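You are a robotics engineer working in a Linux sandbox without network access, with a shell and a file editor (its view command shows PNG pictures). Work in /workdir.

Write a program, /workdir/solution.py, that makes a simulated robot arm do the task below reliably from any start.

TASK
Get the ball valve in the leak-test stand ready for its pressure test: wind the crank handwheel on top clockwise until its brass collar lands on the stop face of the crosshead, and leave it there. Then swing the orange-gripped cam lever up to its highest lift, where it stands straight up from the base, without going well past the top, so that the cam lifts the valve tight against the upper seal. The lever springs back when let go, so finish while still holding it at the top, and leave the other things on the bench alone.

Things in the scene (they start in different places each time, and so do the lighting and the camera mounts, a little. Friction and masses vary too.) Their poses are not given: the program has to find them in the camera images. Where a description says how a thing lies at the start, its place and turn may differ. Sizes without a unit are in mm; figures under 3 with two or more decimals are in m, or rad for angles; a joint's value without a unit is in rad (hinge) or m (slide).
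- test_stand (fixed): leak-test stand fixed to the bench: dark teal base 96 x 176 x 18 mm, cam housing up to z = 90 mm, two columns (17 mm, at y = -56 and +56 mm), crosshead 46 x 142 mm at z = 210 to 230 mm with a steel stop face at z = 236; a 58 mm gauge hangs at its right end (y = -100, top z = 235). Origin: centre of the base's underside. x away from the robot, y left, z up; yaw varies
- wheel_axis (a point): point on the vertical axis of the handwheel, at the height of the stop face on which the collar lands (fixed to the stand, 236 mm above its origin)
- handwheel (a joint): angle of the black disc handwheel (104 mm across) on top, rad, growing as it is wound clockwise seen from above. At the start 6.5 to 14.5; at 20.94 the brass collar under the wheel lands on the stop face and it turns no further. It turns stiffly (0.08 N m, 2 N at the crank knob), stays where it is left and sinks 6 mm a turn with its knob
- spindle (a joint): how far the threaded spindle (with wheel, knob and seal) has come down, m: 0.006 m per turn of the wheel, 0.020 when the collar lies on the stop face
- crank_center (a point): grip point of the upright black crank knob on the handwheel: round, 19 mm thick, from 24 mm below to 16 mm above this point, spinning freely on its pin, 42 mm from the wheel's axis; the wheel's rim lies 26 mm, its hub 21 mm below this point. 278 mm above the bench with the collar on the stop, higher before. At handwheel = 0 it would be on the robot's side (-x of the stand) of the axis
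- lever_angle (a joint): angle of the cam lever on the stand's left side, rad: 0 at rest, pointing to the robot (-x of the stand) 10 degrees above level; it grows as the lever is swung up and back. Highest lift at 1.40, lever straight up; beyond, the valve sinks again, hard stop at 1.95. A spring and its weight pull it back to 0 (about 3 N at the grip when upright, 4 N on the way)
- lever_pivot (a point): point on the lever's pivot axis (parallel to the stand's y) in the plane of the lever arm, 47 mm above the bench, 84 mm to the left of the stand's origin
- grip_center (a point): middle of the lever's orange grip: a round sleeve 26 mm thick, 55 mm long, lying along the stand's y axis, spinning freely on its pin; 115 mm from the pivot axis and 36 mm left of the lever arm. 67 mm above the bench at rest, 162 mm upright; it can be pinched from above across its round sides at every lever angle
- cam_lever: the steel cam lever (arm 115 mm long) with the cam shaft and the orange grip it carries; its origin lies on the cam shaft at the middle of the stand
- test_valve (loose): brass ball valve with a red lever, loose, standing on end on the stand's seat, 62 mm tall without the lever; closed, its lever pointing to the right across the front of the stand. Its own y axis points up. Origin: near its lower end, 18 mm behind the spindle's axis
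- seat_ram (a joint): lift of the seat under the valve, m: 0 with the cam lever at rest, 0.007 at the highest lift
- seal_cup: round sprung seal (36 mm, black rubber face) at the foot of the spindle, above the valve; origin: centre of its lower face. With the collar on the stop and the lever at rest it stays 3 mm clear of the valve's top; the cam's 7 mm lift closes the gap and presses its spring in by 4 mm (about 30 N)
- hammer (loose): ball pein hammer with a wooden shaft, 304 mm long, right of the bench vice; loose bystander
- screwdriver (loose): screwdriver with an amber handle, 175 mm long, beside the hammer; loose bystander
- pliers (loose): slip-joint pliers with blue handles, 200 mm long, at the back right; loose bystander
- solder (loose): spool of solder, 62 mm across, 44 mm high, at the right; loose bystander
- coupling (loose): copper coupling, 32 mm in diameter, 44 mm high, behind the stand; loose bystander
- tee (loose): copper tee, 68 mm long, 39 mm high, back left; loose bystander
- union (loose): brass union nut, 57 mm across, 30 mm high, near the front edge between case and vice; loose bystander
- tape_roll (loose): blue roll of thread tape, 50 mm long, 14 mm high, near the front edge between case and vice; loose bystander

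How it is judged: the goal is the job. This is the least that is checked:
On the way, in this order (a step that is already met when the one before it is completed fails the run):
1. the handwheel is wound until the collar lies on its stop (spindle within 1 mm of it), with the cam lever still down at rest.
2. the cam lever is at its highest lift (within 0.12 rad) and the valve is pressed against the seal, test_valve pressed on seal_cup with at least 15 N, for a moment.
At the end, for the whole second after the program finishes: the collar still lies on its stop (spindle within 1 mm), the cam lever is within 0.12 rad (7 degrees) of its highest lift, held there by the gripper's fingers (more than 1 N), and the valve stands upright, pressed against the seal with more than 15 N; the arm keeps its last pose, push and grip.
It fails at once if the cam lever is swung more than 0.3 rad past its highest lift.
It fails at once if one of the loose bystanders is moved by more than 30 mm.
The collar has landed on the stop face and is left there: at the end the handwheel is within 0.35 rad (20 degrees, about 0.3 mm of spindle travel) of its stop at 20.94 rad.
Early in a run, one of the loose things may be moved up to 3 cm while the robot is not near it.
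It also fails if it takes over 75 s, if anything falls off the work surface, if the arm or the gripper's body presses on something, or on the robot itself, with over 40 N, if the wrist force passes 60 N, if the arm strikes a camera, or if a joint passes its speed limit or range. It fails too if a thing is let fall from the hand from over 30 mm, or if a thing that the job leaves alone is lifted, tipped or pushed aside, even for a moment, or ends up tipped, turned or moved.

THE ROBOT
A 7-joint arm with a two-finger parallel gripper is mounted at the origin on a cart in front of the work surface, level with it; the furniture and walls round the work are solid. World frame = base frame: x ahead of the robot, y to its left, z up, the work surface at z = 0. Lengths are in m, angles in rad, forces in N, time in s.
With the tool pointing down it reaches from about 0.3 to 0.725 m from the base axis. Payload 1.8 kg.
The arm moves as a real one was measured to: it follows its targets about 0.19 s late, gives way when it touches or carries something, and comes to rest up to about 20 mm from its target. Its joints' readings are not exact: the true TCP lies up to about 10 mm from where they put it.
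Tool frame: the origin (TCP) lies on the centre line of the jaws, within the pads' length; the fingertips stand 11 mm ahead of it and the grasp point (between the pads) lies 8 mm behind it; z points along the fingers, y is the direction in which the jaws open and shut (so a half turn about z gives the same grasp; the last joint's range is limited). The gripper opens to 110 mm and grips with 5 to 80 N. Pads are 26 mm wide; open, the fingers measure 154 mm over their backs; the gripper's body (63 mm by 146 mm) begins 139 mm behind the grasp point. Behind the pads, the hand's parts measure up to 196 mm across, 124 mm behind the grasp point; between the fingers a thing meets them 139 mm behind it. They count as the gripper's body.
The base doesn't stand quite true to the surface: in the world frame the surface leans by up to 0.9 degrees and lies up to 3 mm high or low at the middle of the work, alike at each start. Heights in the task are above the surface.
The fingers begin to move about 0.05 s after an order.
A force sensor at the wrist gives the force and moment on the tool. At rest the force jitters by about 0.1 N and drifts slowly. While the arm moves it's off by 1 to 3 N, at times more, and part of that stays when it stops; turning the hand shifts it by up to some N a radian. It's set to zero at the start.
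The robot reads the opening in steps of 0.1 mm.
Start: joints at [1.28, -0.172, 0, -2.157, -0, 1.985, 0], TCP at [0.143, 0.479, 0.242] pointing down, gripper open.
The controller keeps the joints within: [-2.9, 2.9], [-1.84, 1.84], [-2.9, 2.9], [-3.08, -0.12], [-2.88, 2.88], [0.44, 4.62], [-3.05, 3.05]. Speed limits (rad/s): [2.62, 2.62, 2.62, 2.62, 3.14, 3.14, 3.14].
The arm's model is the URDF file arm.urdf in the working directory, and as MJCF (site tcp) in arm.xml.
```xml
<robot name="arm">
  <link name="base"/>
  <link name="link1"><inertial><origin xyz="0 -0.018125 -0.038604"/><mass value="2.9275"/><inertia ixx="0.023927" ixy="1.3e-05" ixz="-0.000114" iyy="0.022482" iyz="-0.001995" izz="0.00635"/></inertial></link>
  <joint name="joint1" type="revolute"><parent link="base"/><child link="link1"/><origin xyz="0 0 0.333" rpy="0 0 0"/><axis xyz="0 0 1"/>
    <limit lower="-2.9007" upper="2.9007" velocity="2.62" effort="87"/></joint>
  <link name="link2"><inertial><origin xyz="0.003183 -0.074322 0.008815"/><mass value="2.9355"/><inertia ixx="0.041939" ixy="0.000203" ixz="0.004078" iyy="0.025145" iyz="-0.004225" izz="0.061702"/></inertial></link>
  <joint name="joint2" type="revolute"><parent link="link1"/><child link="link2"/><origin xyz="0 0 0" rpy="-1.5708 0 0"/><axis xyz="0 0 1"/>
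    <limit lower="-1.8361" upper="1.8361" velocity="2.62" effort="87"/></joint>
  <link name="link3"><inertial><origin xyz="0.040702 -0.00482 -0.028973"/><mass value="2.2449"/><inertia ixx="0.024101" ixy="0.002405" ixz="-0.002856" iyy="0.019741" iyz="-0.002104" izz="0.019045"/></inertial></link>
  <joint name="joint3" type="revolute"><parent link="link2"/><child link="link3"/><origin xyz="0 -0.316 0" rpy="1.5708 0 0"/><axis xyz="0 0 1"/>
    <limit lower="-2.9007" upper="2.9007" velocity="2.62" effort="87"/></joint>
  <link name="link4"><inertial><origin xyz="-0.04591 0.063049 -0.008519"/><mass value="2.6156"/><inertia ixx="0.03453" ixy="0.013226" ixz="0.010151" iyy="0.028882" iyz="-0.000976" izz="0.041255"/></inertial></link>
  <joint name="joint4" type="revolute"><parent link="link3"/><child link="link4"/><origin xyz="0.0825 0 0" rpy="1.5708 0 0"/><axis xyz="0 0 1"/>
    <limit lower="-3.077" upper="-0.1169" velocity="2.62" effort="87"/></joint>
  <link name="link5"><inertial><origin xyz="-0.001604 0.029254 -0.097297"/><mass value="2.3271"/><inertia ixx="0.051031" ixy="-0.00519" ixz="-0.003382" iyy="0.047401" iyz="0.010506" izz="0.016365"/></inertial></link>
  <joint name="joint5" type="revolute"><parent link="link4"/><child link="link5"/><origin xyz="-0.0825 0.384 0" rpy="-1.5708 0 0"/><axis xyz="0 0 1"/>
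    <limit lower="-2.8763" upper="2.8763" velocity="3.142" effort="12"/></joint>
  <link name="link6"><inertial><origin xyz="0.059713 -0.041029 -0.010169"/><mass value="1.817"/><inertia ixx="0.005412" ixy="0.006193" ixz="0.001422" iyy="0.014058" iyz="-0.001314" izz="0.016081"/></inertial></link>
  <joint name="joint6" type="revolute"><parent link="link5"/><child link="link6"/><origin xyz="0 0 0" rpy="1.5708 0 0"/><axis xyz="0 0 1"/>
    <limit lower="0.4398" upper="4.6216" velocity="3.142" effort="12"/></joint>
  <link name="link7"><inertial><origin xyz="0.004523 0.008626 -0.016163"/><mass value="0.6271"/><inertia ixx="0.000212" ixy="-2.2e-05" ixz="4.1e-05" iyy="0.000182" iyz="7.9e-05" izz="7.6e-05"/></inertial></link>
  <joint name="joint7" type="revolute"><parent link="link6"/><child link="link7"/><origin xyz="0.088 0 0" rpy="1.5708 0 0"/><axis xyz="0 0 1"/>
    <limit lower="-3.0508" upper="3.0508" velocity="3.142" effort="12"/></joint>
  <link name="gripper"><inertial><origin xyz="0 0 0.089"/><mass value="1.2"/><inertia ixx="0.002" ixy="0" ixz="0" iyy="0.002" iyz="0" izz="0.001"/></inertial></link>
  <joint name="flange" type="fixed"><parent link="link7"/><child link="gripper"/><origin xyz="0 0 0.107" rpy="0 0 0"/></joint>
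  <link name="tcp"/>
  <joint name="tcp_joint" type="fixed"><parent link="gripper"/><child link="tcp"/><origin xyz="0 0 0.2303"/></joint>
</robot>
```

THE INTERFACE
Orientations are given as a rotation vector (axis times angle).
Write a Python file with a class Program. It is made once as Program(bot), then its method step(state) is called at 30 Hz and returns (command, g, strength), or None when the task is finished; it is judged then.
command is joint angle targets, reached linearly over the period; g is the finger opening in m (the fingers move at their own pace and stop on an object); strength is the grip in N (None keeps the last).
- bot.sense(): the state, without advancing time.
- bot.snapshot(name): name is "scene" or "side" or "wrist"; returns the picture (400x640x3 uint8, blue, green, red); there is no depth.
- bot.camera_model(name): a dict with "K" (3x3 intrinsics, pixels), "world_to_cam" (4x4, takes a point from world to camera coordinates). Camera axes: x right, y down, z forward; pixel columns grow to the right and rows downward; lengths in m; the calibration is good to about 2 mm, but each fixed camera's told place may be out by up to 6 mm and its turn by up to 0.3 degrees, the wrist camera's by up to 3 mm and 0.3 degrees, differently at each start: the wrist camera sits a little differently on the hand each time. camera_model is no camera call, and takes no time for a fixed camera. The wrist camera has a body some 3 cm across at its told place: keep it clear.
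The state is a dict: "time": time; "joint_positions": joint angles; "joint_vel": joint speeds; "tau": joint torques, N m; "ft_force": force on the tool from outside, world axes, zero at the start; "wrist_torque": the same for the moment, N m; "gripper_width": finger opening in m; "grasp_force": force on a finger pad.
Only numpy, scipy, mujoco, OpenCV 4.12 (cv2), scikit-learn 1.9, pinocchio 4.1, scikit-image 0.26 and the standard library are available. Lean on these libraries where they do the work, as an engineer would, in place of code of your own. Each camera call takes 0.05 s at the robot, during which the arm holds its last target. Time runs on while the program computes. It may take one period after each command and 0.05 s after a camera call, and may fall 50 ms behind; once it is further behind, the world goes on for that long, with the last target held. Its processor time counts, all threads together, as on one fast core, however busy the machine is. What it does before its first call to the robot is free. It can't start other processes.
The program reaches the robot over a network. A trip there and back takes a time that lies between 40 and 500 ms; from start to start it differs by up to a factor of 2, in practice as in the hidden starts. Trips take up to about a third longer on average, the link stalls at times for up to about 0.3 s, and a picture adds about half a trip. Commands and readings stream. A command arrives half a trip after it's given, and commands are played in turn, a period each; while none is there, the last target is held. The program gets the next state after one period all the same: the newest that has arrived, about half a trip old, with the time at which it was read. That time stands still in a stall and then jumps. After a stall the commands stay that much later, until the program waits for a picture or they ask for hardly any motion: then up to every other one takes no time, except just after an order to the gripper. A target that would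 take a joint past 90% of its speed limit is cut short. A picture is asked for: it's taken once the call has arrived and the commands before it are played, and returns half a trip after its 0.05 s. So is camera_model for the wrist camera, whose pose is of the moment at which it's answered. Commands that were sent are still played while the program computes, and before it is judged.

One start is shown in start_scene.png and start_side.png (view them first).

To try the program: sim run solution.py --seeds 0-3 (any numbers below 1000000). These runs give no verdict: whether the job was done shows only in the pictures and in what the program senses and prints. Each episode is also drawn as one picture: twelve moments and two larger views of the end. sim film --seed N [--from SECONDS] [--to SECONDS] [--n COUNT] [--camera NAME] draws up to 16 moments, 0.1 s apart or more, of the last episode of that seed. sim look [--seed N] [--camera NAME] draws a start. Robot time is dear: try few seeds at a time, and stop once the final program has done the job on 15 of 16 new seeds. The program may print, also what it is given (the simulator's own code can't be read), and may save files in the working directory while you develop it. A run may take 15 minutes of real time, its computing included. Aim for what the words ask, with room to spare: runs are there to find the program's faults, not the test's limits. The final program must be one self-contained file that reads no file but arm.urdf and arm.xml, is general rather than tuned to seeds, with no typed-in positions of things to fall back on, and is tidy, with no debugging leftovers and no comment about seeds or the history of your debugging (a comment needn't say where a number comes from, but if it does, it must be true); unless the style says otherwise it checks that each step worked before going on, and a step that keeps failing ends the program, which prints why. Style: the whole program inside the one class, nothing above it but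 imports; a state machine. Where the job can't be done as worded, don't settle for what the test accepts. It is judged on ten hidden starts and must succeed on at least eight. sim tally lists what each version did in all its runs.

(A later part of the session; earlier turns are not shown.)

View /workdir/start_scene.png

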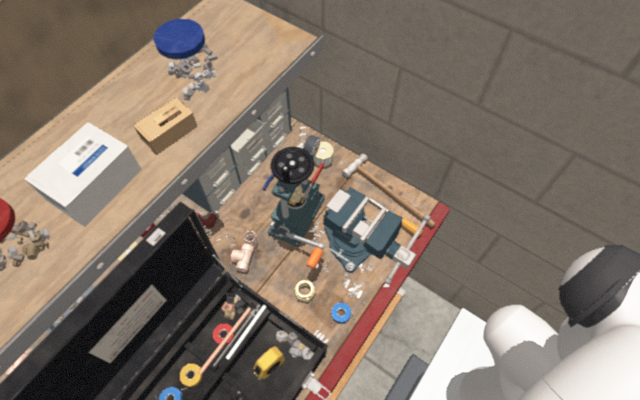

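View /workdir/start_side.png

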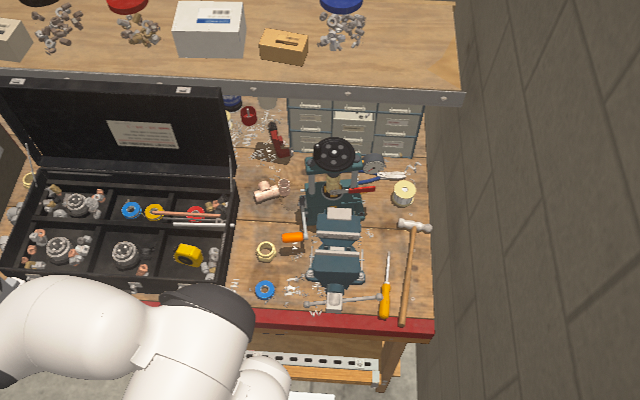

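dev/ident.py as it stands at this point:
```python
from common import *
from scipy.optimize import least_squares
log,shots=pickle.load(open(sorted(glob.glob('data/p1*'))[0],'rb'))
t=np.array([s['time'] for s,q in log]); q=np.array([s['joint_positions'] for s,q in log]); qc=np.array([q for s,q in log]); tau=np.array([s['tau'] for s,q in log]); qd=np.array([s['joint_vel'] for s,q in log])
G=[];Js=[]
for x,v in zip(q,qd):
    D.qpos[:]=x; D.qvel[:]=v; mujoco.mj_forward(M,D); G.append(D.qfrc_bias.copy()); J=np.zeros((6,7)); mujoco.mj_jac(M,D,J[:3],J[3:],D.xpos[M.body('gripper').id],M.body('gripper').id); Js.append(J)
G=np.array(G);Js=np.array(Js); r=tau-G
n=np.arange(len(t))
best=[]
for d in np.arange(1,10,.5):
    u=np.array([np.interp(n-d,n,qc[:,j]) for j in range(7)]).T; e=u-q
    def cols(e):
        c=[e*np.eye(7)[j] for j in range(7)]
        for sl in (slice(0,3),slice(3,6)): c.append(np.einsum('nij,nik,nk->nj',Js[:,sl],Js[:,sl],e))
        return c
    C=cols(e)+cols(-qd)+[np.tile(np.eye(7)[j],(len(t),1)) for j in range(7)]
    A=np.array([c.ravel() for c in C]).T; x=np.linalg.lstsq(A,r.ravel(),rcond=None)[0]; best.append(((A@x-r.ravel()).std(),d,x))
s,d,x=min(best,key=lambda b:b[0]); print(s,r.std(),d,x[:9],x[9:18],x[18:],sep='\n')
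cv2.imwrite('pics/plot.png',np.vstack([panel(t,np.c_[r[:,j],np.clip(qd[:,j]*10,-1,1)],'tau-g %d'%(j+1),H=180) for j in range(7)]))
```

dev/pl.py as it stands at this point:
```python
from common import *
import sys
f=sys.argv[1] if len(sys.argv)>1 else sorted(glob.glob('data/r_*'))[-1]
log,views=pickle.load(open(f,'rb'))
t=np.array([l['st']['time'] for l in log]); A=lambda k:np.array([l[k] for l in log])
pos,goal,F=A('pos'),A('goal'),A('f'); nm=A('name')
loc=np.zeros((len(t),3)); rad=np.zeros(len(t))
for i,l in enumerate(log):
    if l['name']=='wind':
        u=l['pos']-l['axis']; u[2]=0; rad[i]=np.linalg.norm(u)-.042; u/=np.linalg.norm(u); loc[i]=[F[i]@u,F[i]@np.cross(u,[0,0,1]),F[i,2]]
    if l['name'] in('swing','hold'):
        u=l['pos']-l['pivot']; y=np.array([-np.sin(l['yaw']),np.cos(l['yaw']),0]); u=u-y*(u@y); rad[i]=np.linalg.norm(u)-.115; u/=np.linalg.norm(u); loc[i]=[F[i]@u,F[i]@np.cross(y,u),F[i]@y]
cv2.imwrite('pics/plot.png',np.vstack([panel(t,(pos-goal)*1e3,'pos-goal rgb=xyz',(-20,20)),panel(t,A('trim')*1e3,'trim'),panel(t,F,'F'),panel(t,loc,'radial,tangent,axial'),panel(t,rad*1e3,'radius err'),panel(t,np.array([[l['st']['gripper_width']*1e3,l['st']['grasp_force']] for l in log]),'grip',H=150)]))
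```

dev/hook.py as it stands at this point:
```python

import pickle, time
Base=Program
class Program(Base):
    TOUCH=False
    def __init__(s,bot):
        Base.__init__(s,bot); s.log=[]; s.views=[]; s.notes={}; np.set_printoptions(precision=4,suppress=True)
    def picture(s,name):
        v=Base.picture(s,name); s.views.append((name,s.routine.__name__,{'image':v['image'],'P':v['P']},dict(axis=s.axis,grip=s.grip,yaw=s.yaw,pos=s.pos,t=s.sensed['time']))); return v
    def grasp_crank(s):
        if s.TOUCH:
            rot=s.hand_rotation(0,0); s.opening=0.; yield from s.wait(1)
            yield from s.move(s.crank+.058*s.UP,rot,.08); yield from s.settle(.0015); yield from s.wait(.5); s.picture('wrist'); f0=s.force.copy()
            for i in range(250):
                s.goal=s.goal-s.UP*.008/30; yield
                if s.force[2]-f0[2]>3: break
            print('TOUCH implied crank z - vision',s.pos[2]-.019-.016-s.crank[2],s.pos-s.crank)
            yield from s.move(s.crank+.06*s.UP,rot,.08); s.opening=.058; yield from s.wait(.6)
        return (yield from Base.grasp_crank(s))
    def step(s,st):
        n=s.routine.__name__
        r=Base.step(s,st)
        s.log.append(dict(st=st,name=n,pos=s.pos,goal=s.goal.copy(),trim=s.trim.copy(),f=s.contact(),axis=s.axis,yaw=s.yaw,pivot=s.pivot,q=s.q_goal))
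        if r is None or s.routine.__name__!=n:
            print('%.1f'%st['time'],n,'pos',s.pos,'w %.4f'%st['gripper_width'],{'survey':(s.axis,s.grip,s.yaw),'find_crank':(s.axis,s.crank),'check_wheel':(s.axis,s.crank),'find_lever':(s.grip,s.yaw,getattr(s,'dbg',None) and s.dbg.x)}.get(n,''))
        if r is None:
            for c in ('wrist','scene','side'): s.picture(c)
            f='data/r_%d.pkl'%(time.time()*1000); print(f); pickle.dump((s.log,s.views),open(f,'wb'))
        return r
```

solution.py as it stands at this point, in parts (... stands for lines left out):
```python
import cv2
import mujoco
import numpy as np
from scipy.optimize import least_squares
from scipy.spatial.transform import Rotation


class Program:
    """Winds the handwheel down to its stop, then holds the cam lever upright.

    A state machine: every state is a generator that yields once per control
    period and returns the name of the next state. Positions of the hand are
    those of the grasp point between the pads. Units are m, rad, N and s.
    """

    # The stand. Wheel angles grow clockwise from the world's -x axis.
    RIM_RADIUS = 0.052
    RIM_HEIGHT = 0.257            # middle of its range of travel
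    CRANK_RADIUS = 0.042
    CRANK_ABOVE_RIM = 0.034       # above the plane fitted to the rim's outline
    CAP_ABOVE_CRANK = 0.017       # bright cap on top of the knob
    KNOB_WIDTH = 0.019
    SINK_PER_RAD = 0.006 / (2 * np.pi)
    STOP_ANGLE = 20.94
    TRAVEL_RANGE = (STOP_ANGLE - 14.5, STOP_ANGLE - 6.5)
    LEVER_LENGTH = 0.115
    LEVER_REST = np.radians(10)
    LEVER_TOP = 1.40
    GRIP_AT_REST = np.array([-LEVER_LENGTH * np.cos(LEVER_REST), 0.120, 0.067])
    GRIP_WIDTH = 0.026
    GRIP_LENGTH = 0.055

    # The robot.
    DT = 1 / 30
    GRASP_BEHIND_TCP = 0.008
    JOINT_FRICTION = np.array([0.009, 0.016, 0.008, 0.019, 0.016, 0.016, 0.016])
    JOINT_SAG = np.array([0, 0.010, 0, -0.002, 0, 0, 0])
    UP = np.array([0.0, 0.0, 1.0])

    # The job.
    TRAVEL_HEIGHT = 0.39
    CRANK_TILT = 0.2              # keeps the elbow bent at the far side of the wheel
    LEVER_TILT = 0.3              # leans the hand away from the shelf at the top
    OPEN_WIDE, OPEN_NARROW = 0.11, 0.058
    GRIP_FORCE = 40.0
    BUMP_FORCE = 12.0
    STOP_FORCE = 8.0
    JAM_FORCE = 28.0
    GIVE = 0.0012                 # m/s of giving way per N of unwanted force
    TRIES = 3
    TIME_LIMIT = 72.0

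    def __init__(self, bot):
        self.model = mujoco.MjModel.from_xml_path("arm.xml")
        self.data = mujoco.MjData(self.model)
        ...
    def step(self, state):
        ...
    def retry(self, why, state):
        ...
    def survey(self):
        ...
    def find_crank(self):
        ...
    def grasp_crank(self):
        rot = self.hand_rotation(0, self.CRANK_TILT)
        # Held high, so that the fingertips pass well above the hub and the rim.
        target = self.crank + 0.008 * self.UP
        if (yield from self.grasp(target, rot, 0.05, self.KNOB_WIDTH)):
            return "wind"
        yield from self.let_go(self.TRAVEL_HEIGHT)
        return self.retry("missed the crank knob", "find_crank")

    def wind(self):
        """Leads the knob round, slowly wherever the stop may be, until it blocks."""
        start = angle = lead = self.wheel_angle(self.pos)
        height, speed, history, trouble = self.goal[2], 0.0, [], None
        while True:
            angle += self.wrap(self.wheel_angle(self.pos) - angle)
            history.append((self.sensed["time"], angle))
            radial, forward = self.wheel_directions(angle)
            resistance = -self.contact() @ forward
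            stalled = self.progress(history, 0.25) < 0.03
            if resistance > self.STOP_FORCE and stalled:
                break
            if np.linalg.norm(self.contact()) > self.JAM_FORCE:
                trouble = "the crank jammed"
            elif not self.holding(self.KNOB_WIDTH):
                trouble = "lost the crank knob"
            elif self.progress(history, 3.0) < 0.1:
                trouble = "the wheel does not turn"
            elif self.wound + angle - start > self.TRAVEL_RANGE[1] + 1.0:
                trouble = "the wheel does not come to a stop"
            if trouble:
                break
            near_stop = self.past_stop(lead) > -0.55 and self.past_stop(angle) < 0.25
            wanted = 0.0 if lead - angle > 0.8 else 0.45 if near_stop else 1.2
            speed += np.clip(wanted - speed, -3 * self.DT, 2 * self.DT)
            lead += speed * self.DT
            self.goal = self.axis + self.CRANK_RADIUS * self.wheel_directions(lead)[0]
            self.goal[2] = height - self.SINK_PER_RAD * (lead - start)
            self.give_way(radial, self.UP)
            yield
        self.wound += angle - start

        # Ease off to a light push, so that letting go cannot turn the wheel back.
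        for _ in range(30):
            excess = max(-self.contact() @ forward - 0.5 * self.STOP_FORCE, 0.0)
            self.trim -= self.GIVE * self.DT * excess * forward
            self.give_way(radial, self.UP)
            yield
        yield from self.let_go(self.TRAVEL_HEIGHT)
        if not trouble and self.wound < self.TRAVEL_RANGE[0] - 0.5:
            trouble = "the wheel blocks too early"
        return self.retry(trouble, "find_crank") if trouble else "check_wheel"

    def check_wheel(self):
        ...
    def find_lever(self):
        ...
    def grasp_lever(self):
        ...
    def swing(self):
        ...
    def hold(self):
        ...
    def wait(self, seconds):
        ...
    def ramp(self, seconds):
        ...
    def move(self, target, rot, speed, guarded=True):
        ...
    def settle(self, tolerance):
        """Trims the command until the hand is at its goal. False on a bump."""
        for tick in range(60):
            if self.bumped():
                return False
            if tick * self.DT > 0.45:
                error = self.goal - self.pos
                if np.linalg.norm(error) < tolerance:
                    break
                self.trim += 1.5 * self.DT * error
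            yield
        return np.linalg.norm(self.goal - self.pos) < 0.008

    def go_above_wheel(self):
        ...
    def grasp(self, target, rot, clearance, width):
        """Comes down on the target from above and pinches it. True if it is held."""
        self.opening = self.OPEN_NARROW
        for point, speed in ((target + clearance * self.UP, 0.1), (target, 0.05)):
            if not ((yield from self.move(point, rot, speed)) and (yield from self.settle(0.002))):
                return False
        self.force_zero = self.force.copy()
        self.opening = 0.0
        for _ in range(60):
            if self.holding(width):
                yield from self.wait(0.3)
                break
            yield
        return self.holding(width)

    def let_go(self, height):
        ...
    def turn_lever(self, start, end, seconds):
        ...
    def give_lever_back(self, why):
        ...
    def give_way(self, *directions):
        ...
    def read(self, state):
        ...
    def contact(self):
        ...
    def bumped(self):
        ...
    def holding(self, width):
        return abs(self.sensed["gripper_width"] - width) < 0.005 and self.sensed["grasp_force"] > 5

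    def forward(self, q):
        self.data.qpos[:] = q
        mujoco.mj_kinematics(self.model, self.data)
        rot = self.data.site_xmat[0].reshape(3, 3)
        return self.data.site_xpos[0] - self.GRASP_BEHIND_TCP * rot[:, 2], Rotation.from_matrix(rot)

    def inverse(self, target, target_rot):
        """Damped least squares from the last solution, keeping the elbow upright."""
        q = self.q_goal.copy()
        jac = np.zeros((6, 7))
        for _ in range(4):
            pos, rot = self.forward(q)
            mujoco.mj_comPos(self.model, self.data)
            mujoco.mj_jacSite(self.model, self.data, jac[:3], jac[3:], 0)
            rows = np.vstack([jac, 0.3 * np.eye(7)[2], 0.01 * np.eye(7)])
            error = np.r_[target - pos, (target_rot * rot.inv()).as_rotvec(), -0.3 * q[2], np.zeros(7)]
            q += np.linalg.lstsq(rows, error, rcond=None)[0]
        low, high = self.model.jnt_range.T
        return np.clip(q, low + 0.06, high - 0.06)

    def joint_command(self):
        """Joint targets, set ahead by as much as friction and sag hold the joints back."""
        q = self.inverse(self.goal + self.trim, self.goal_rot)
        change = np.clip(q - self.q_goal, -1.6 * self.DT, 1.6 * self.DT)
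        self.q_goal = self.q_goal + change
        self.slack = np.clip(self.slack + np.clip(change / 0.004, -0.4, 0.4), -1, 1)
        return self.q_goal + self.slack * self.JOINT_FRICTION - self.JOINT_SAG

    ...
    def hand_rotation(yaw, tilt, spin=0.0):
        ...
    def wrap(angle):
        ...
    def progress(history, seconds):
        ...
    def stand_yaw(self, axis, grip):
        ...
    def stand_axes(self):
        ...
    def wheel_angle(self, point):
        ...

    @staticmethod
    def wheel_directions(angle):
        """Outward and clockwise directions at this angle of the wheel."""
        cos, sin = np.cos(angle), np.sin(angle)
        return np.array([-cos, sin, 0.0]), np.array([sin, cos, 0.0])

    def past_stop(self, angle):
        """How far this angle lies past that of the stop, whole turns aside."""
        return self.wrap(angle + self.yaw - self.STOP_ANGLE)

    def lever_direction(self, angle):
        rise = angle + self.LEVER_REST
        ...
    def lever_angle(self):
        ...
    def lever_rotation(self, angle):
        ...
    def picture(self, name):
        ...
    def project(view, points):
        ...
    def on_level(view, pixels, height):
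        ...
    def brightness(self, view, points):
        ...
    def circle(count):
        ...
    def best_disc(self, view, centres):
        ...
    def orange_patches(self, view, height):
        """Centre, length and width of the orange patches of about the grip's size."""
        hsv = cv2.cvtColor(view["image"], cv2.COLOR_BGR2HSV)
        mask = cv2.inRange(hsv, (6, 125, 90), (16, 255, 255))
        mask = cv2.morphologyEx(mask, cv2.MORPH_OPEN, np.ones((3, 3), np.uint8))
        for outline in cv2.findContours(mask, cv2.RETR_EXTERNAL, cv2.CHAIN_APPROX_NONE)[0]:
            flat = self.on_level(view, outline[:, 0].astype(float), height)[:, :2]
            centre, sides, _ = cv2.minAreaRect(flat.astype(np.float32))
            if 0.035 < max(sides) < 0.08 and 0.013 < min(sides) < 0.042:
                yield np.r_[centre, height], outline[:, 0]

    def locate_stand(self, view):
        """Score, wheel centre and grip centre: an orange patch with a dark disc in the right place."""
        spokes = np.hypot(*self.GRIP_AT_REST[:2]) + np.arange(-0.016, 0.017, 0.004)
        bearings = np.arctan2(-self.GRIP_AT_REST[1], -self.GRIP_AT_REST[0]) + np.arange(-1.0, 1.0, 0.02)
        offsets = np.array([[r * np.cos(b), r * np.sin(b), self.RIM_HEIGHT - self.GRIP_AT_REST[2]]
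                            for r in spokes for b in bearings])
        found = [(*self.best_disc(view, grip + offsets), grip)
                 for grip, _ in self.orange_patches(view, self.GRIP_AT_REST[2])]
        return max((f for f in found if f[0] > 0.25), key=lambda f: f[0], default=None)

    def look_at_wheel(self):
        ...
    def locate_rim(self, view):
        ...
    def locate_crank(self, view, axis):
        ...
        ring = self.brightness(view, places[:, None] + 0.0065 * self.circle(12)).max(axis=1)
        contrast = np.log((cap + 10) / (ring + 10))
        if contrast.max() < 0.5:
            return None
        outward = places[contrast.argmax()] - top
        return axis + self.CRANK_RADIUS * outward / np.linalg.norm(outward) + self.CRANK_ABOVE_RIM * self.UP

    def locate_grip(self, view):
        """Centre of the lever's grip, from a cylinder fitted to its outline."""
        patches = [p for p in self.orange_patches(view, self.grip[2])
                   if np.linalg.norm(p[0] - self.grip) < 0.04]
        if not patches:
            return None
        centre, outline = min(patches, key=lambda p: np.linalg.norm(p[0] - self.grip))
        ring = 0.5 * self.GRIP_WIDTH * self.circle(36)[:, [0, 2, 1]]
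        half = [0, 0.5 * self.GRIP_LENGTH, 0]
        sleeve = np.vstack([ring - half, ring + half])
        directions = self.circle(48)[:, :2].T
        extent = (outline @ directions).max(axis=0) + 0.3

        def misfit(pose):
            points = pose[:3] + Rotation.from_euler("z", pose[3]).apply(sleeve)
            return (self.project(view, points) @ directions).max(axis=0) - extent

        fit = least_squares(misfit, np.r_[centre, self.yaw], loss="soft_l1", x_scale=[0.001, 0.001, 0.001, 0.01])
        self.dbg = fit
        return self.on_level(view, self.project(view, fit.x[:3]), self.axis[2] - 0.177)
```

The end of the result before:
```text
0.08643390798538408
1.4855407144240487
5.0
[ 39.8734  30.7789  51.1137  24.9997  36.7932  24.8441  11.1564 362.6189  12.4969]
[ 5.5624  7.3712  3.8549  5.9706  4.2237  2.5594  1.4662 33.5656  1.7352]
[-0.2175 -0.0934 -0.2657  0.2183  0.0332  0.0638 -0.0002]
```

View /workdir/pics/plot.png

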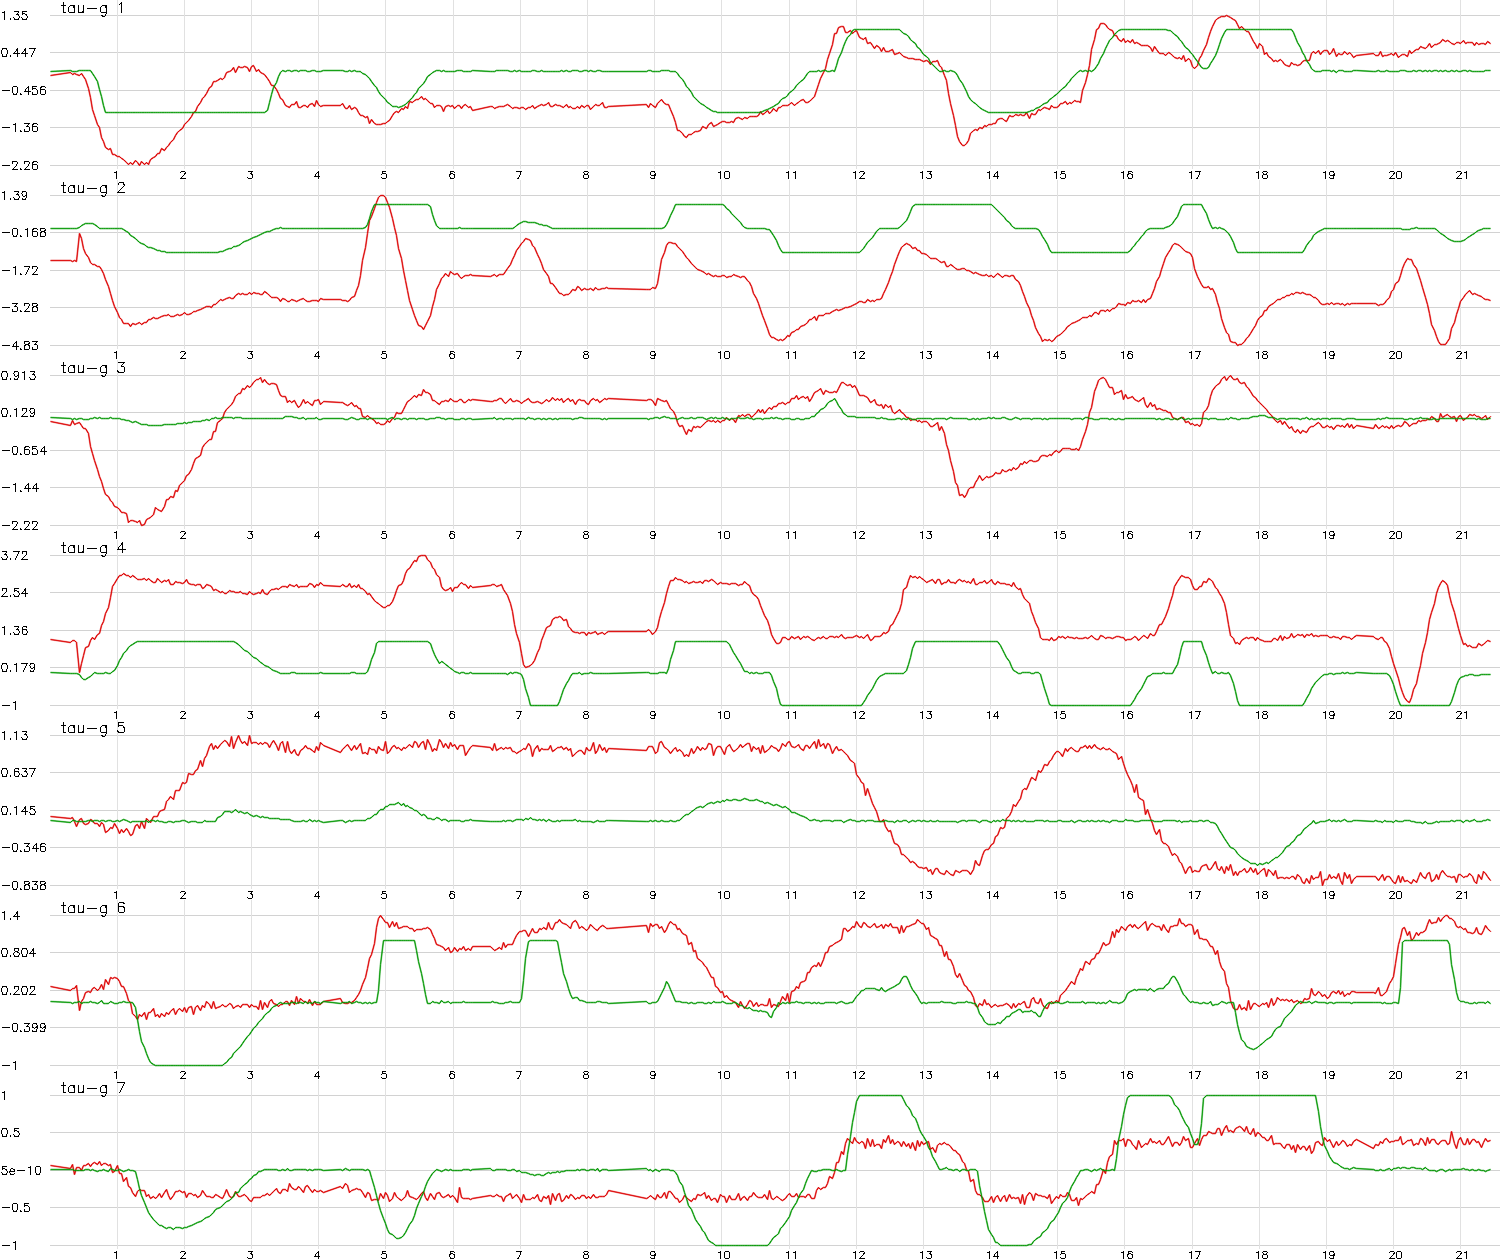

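```bash
cd /workdir; cat >> dev/ident.py <<'E'
from scipy.ndimage import gaussian_filter1d as gf
qdd=np.gradient(gf(qd,1,axis=0),axis=0)*30
I=[]
for xx,a in zip(q,qdd):
    D.qpos[:]=xx; D.qvel[:]=0; mujoco.mj_forward(M,D); o=np.zeros(7); mujoco.mj_mulM(M,D,o,a); I.append(o)
y=r-x[18:]-np.array(I)
rows=[];b=[]
for i in range(20,len(t)):
    for j in range(7):
        if abs(qd[i,j])>.012 and abs(qdd[i]).max()<.8:
            rows.append(np.r_[np.eye(7)[j]*np.sign(qd[i,j]),Js[i,2,j],Js[i,4,j],Js[i,3,j]]); b.append(y[i,j])
A=np.array(rows);b=np.array(b); z=np.linalg.lstsq(A,b,rcond=None)[0]; print(z,(A@z-b).std(),abs(A[:,:7]).sum(0))
z=np.linalg.lstsq(A[:,:8],b,rcond=None)[0]; print(z,(A[:,:8]@z-b).std())
A2=np.c_[A[:,:8],abs(A[:,:7])];z=np.linalg.lstsq(A2,b,rcond=None)[0]; print(z,(A2@z-b).std())
E
python3 dev/ident.py
```

```text
0.08643390798538408
1.4855407144240487
5.0
[ 39.8734  30.7789  51.1137  24.9997  36.7932  24.8441  11.1564 362.6189  12.4969]
[ 5.5624  7.3712  3.8549  5.9706  4.2237  2.5594  1.4662 33.5656  1.7352]
[-0.2175 -0.0934 -0.2657  0.2183  0.0332  0.0638 -0.0002]
[ 0.8847  1.1364  0.7514  0.8567  0.8602  0.6317  0.3627  3.8443 -0.0514  0.0327] 0.1311792937781224 [259. 272.  24. 283.  59. 177. 235.]
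[0.8847 1.1376 0.7485 0.8596 0.8959 0.6312 0.3613 3.9336] 0.1376410703791772
[ 0.8707  1.1177  0.7382  0.8741  0.8019  0.6252  0.3624  4.3403 -0.0526  0.0196 -0.1259 -0.4388  0.1122  0.0448  0.0046] 0.06561906829300466
```

```bash
cd /workdir; python3 - <<'E'
s=open('solution.py').read()
def R(a,b):
    global s
    assert s.count(a)==1,(s.count(a),a); s=s.replace(a,b)
R('those of the grasp point between the pads.','those of the pinch point between the pads.')
R('CRANK_ABOVE_RIM = 0.034 ','CRANK_ABOVE_RIM = 0.031 ')
R('CAP_ABOVE_CRANK = 0.017 ','CAP_ABOVE_CRANK = 0.020 ')
R('''    KNOB_WIDTH = 0.019
''','''    CRANK_AT_STOP = 0.278
    KNOB_WIDTH = 0.019
''')
R('''    GRIP_LENGTH = 0.055
''','')
R('''    GRASP_BEHIND_TCP = 0.008
    JOINT_FRICTION = np.array([0.009, 0.016, 0.008, 0.019, 0.016, 0.016, 0.016])
    JOINT_SAG = np.array([0, 0.010, 0, -0.002, 0, 0, 0])
    UP = np.array([0.0, 0.0, 1.0])
''','''    UP = np.array([0.0, 0.0, 1.0])
    PINCH_BEHIND_TCP = 0.004      # near the tips, which then stay high over the bench
    PAD_SQUEEZE = 0.003           # by how much a gripped thing reads too thin
    # The arm acts as springs at the joints and the flange, working against dry
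    # friction and a little uncompensated weight.
    JOINT_STIFFNESS = np.diag([40.0, 30, 50, 25, 35, 25, 10])
    FLANGE_STIFFNESS = np.diag([370.0, 370, 370, 13, 13, 13])
    JOINT_FRICTION = np.array([0.75, 0.95, 0.6, 0.75, 0.7, 0.53, 0.3])
    EXTRA_WEIGHT = 4.0
''')
R('STOP_FORCE = 8.0','STOP_FORCE = 6.5')
R('''    GIVE = 0.0012 ''','''    MAX_LEAD = 0.9                # of the goal ahead of the knob
    GIVE = 0.0015 ''')
R('self.crank + 0.008 * self.UP','self.crank + 0.006 * self.UP')
R('''            stalled = self.progress(history, 0.25) < 0.03
            if resistance > self.STOP_FORCE and stalled:
                break
''','''            patience = 0.25 if resistance > self.STOP_FORCE else 2.5
            if self.progress(history, patience) < 0.03:
                break
''')
R('''            elif self.progress(history, 3.0) < 0.1:
                trouble = "the wheel does not turn"
''','')
R('lead - angle > 0.8 else','lead - angle > self.MAX_LEAD else')
R('''            self.goal = self.axis + self.CRANK_RADIUS * self.wheel_directions(lead)[0]
            self.goal[2] = height - self.SINK_PER_RAD * (lead - start)
''','''            self.goal = self.crank_point(lead, height - self.SINK_PER_RAD * (lead - start))
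''')
R('''        for _ in range(30):
            excess = max(-self.contact() @ forward - 0.5 * self.STOP_FORCE, 0.0)
            self.trim -= self.GIVE * self.DT * excess * forward
            self.give_way(radial, self.UP)
            yield
''','''        for u in self.ramp(0.7):
            self.goal = self.crank_point(lead + u * min(angle + 0.25 - lead, 0), self.goal[2])
            yield
        yield from self.wait(0.2)
''')
R('''        for tick in range(60):
            if self.bumped():
                return False
            if tick * self.DT > 0.45:
                error = self.goal - self.pos
                if np.linalg.norm(error) < tolerance:
                    break
                self.trim += 1.5 * self.DT * error
            yield
''','''        arrived = False
        for tick in range(75):
            if self.bumped():
                return False
            arrived |= tick * self.DT > 0.4 and np.abs(self.sensed["joint_vel"]).max() < 0.02
            if arrived:
                error = self.goal - self.pos
                if np.linalg.norm(error) < tolerance:
                    break
                self.trim += 1.3 * self.DT * error
            yield
''')
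R('''        self.opening = 0.0
        for _ in range(60):
            if self.holding(width):
                yield from self.wait(0.3)
                break
            yield
''','''        for u in self.ramp(0.8):
            self.opening = (1 - u) * self.OPEN_NARROW
            yield
        for _ in range(45):
            if self.holding(width):
                yield from self.wait(0.2)
                break
            yield
''')
R('''        return abs(self.sensed["gripper_width"] - width) < 0.005 and self.sensed["grasp_force"] > 5''','''        thickness = self.sensed["gripper_width"] + self.PAD_SQUEEZE
        return abs(thickness - width) < 0.005 and self.sensed["grasp_force"] > 5''')
R('self.GRASP_BEHIND_TCP * rot','self.PINCH_BEHIND_TCP * rot')
R('''        jac = np.zeros((6, 7))
        for _ in range(4):
            pos, rot = self.forward(q)
            mujoco.mj_comPos(self.model, self.data)
            mujoco.mj_jacSite(self.model, self.data, jac[:3], jac[3:], 0)
            rows = np.vstack([jac, ''','''        for _ in range(4):
            pos, rot = self.forward(q)
            rows = np.vstack([self.jacobian(pos), ''')
R('''    def inverse(self''','''    def jacobian(self, point):
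        """Of a point on the hand, in the pose last given to forward."""
        jac = np.zeros((6, 7))
        mujoco.mj_comPos(self.model, self.data)
        mujoco.mj_jac(self.model, self.data, jac[:3], jac[3:], point, self.model.body("gripper").id)
        return jac

    def inverse(self''')
R('''        return self.q_goal + self.slack * self.JOINT_FRICTION - self.JOINT_SAG''','''        jac = self.jacobian(self.data.body("gripper").xpos)
        stiffness = self.JOINT_STIFFNESS + jac.T @ self.FLANGE_STIFFNESS @ jac
        torque = self.slack * self.JOINT_FRICTION + self.EXTRA_WEIGHT * jac[2]
        return self.q_goal + np.linalg.solve(stiffness, torque)''')
R('''    def past_stop(self''','''    def crank_point(self, angle, height):
        return np.r_[(self.axis + self.CRANK_RADIUS * self.wheel_directions(angle)[0])[:2], height]

    def past_stop(self''')
R('"""Centre, length and width of the orange patches of about the grip\'s size."""','"""Centres, at this height, of the orange patches of about the grip\'s size."""')
R('yield np.r_[centre, height], outline[:, 0]','yield np.r_[centre, height]')
R('for grip, _ in self.orange','for grip in self.orange')
s=s[:s.index('    def locate_grip')]+'''    def locate_grip(self, view):
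        """Centre of the lever's grip; its height follows from that of the wound wheel."""
        height = self.crank[2] - self.CRANK_AT_STOP + self.GRIP_AT_REST[2]
        reach = np.hypot(*self.GRIP_AT_REST[:2])
        patches = [p for p in self.orange_patches(view, height)
                   if np.linalg.norm((p - self.grip)[:2]) < 0.04
                   and abs(np.linalg.norm((p - self.axis)[:2]) - reach) < 0.015]
        return min(patches, key=lambda p: np.linalg.norm(p - self.grip), default=None)
'''
open('solution.py','w').write(s)
E
sed -i 's/s.pos\[2\]-.019-.016/s.pos[2]-.015-.016/; s/s.crank+.058\*/s.crank+.048*/' dev/hook.py
cat solution.py dev/hook.py | sed 's/TOUCH=False/TOUCH=True/' > dev/run.py; sim run dev/run.py --seeds 0; python3 dev/pl.py
```

View /workdir/pics/plot.png

```text
seed 0: ran (49.8 s, 0.21 s of it while the program computed)
  peaks (forces smoothed over 0.04 s; joint_speed as a share of its limit): {'wrist_N': 9.13, 'joint_speed': 0.51}
  printed:
    0.0 survey pos [0.1428 0.4771 0.2416] w 0.1105 (array([ 0.657 , -0.1091,  0.257 ]), array([0.5995, 0.0456, 0.067 ]), np.float64(-0.39999999999999947))
    4.9 find_crank pos [ 0.6224 -0.1118  0.3898] w 0.1100 (array([ 0.6714, -0.124 ,  0.259 ]), array([ 0.6808, -0.0831,  0.29  ]))
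    TOUCH implied crank z - vision -0.00048430232554430575 [0.0018 0.0002 0.0305]
    17.2 grasp_crank pos [ 0.6816 -0.0795  0.2953] w 0.0158 
    29.7 wind pos [ 0.7071 -0.0964  0.3486] w 0.0580 
    wheel wound by 6.94 rad, knob -0.01 rad from the stop
    30.7 check_wheel pos [ 0.6382 -0.1299  0.3975] w 0.1100 (array([ 0.6707, -0.1236,  0.2475]), array([ 0.7038, -0.0977,  0.2785]))
    34.7 find_lever pos [0.6016 0.047  0.1963] w 0.1100 (array([0.6183, 0.0382, 0.0675]), np.float64(-0.44352012891961134), None)
    41.4 grasp_lever pos [0.616  0.0394 0.068 ] w 0.0231 
    45.8 swing pos [ 0.7127 -0.0009  0.1651] w 0.0231 
    done: lever held at 1.39 rad
    47.7 hold pos [ 0.7204 -0.0041  0.1655] w 0.0231 
    data/r_1799217627051.pkl
seed 0 drawn, picture: /workdir/pics/film_5_0.png
1 run
```

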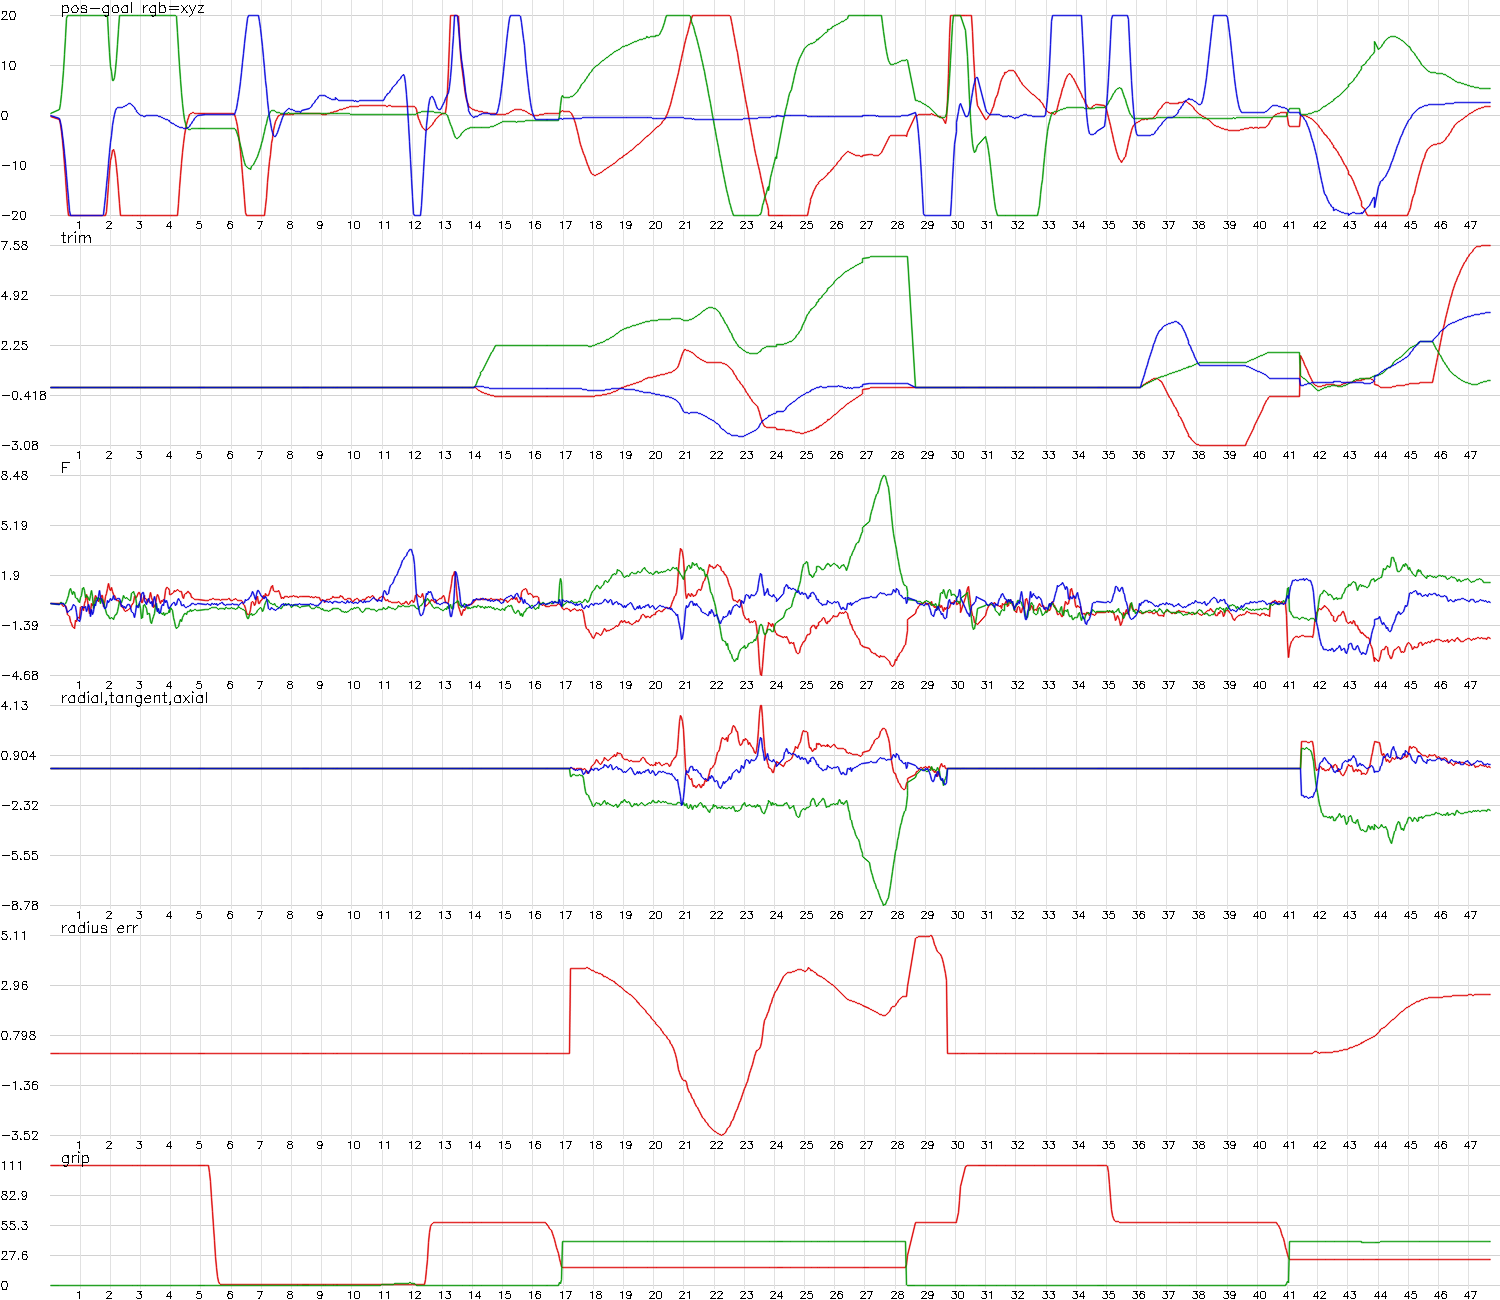

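View /workdir/pics/film_5_0.png

```bash
cd /workdir; sed -i 's/angle + 0.25 - lead/angle + 0.3 - lead/' solution.py; cat solution.py dev/hook.py > dev/run.py; sim run dev/run.py --seeds 2-5
```

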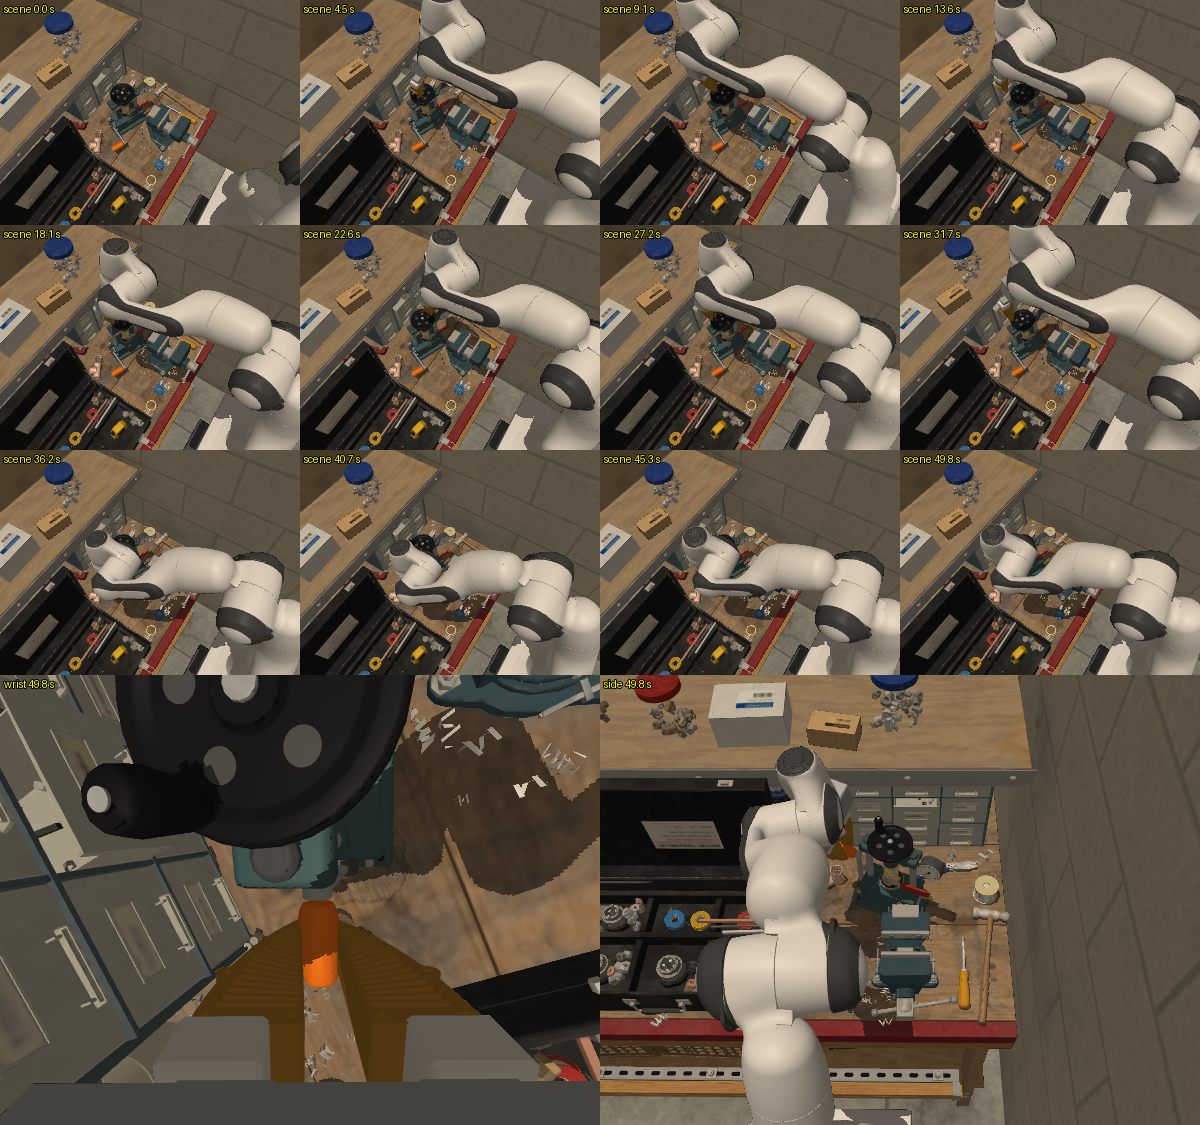

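```text
seed 2: ran (42.86 s, 0.06 s of it while the program computed)
  peaks (forces smoothed over 0.04 s; joint_speed as a share of its limit): {'wrist_N': 9.67, 'joint_speed': 0.51}
  printed:
    0.0 survey pos [0.1428 0.4771 0.2416] w 0.1105 (array([ 0.6414, -0.1128,  0.257 ]), array([ 0.5021, -0.0207,  0.067 ]), np.float64(0.22988023817502778))
    4.9 find_crank pos [ 0.6069 -0.1156  0.3897] w 0.1100 (array([ 0.6424, -0.1287,  0.2593]), array([ 0.6201, -0.1643,  0.2903]))
    10.7 grasp_crank pos [ 0.6204 -0.1617  0.2968] w 0.0158 
    24.5 wind pos [ 0.6585 -0.0838  0.363 ] w 0.0580 
    wheel wound by 9.08 rad, knob -0.05 rad from the stop
    25.5 check_wheel pos [ 0.6063 -0.1335  0.3934] w 0.1100 (array([ 0.6422, -0.1288,  0.2482]), array([ 0.6524, -0.088 ,  0.2792]))
    28.8 find_lever pos [ 0.5039 -0.0197  0.1965] w 0.1100 (array([ 0.5044, -0.0337,  0.0682]), np.float64(0.2106781886147382), None)
    34.6 grasp_lever pos [ 0.5051 -0.0335  0.0691] w 0.0231 
    39.0 swing pos [ 0.6048 -0.0079  0.1659] w 0.0231 
    done: lever held at 1.39 rad
    40.9 hold pos [ 0.6146 -0.0053  0.1665] w 0.0231 
    data/r_1799218032440.pkl
seed 3: ran (45.06 s, 0.06 s of it while the program computed)
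  peaks (forces smoothed over 0.04 s; joint_speed as a share of its limit): {'wrist_N': 8.67, 'joint_speed': 0.5}
  printed:
    0.0 survey pos [0.1428 0.4771 0.2416] w 0.1105 (array([ 0.6412, -0.0123,  0.257 ]), array([0.4804, 0.0399, 0.067 ]), np.float64(0.5000000000000013))
    4.4 find_crank pos [ 0.6073 -0.0152  0.3898] w 0.1100 (array([ 0.6394, -0.018 ,  0.2667]), array([0.6059, 0.0073, 0.2977]))
    8.9 grasp_crank pos [0.6055 0.0081 0.303 ] w 0.0158 
    27.4 wind pos [0.6481 0.0266 0.3753] w 0.0580 
    wheel wound by 13.54 rad, knob -0.00 rad from the stop
    28.4 check_wheel pos [ 0.6039 -0.0217  0.3921] w 0.1100 (array([ 0.6396, -0.0182,  0.2529]), array([0.6403, 0.0238, 0.2839]))
    31.4 find_lever pos [0.4821 0.0407 0.1966] w 0.1100 (array([0.4839, 0.0364, 0.0729]), np.float64(0.47713069345208003), None)
    37.0 grasp_lever pos [0.4842 0.0359 0.0739] w 0.0230 
    41.4 swing pos [0.576  0.0855 0.1708] w 0.0230 
    done: lever held at 1.39 rad
    43.2 hold pos [0.5836 0.0897 0.1712] w 0.0230 
    data/r_1799218021414.pkl
seed 4: ran (43.82 s, 0.1 s of it while the program computed)
  peaks (forces smoothed over 0.04 s; joint_speed as a share of its limit): {'wrist_N': 7.75, 'joint_speed': 0.51}
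  printed:
    0.0 survey pos [0.1428 0.4771 0.2416] w 0.1105 (array([ 0.6469, -0.1126,  0.257 ]), array([0.5512, 0.0169, 0.067 ]), np.float64(-0.11999999999999922))
    4.9 find_crank pos [ 0.612  -0.1152  0.3888] w 0.1100 (array([ 0.6593, -0.1243,  0.2603]), array([ 0.66  , -0.1663,  0.2913]))
    10.8 grasp_crank pos [ 0.6598 -0.1637  0.2983] w 0.0158 
    25.0 wind pos [ 0.6869 -0.0887  0.3733] w 0.0580 
    wheel wound by 10.04 rad, knob -0.03 rad from the stop
    26.0 check_wheel pos [ 0.6232 -0.128   0.3931] w 0.1100 (array([ 0.6589, -0.1246,  0.2476]), array([ 0.683 , -0.0902,  0.2786]))
    29.7 find_lever pos [0.5532 0.0181 0.1963] w 0.1100 (array([0.5615, 0.012 , 0.0676]), np.float64(-0.13729823090576687), None)
    35.6 grasp_lever pos [0.5591 0.0118 0.0668] w 0.0230 
    40.0 swing pos [0.6624 0.0004 0.1642] w 0.0230 
    done: lever held at 1.40 rad
    41.9 hold pos [ 0.672  -0.0007  0.1648] w 0.0230 
    data/r_1799218012800.pkl
seed 5: ran (40.49 s, 0.11 s of it while the program computed)
  peaks (forces smoothed over 0.04 s; joint_speed as a share of its limit): {'wrist_N': 8.94, 'joint_speed': 0.51}
  printed:
    0.0 survey pos [0.1428 0.4771 0.2416] w 0.1105 (array([ 0.6492, -0.0921,  0.257 ]), array([0.5457, 0.0271, 0.067 ]), np.float64(-0.04151668486873605))
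    4.8 find_crank pos [ 0.6147 -0.0949  0.3895] w 0.1100 (array([ 0.6554, -0.1092,  0.2566]), array([ 0.667 , -0.0688,  0.2876]))
    10.5 grasp_crank pos [ 0.6675 -0.0648  0.294 ] w 0.0160 
    21.2 wind pos [ 0.6762 -0.0685  0.375 ] w 0.0580 
    wheel wound by 6.45 rad, knob -0.09 rad from the stop
    22.2 check_wheel pos [ 0.6194 -0.1131  0.3926] w 0.1100 (array([ 0.6553, -0.1091,  0.249 ]), array([ 0.6743, -0.0717,  0.28  ]))
    25.8 find_lever pos [0.5477 0.0284 0.1964] w 0.1100 (array([0.5342, 0.0082, 0.069 ]), np.float64(0.04473673571744197), None)
    32.1 grasp_lever pos [0.5339 0.0077 0.07  ] w 0.0230 
    36.5 swing pos [0.6365 0.0131 0.167 ] w 0.0230 
    done: lever held at 1.40 rad
    38.6 hold pos [0.6472 0.0136 0.1676] w 0.0230 
    data/r_1799218008155.pkl
seed 2 drawn, picture: /workdir/pics/film_9_2.png
seed 3 drawn, picture: /workdir/pics/film_9_3.png
seed 4 drawn, picture: /workdir/pics/film_9_4.png
seed 5 drawn, picture: /workdir/pics/film_9_5.png
4 run
```

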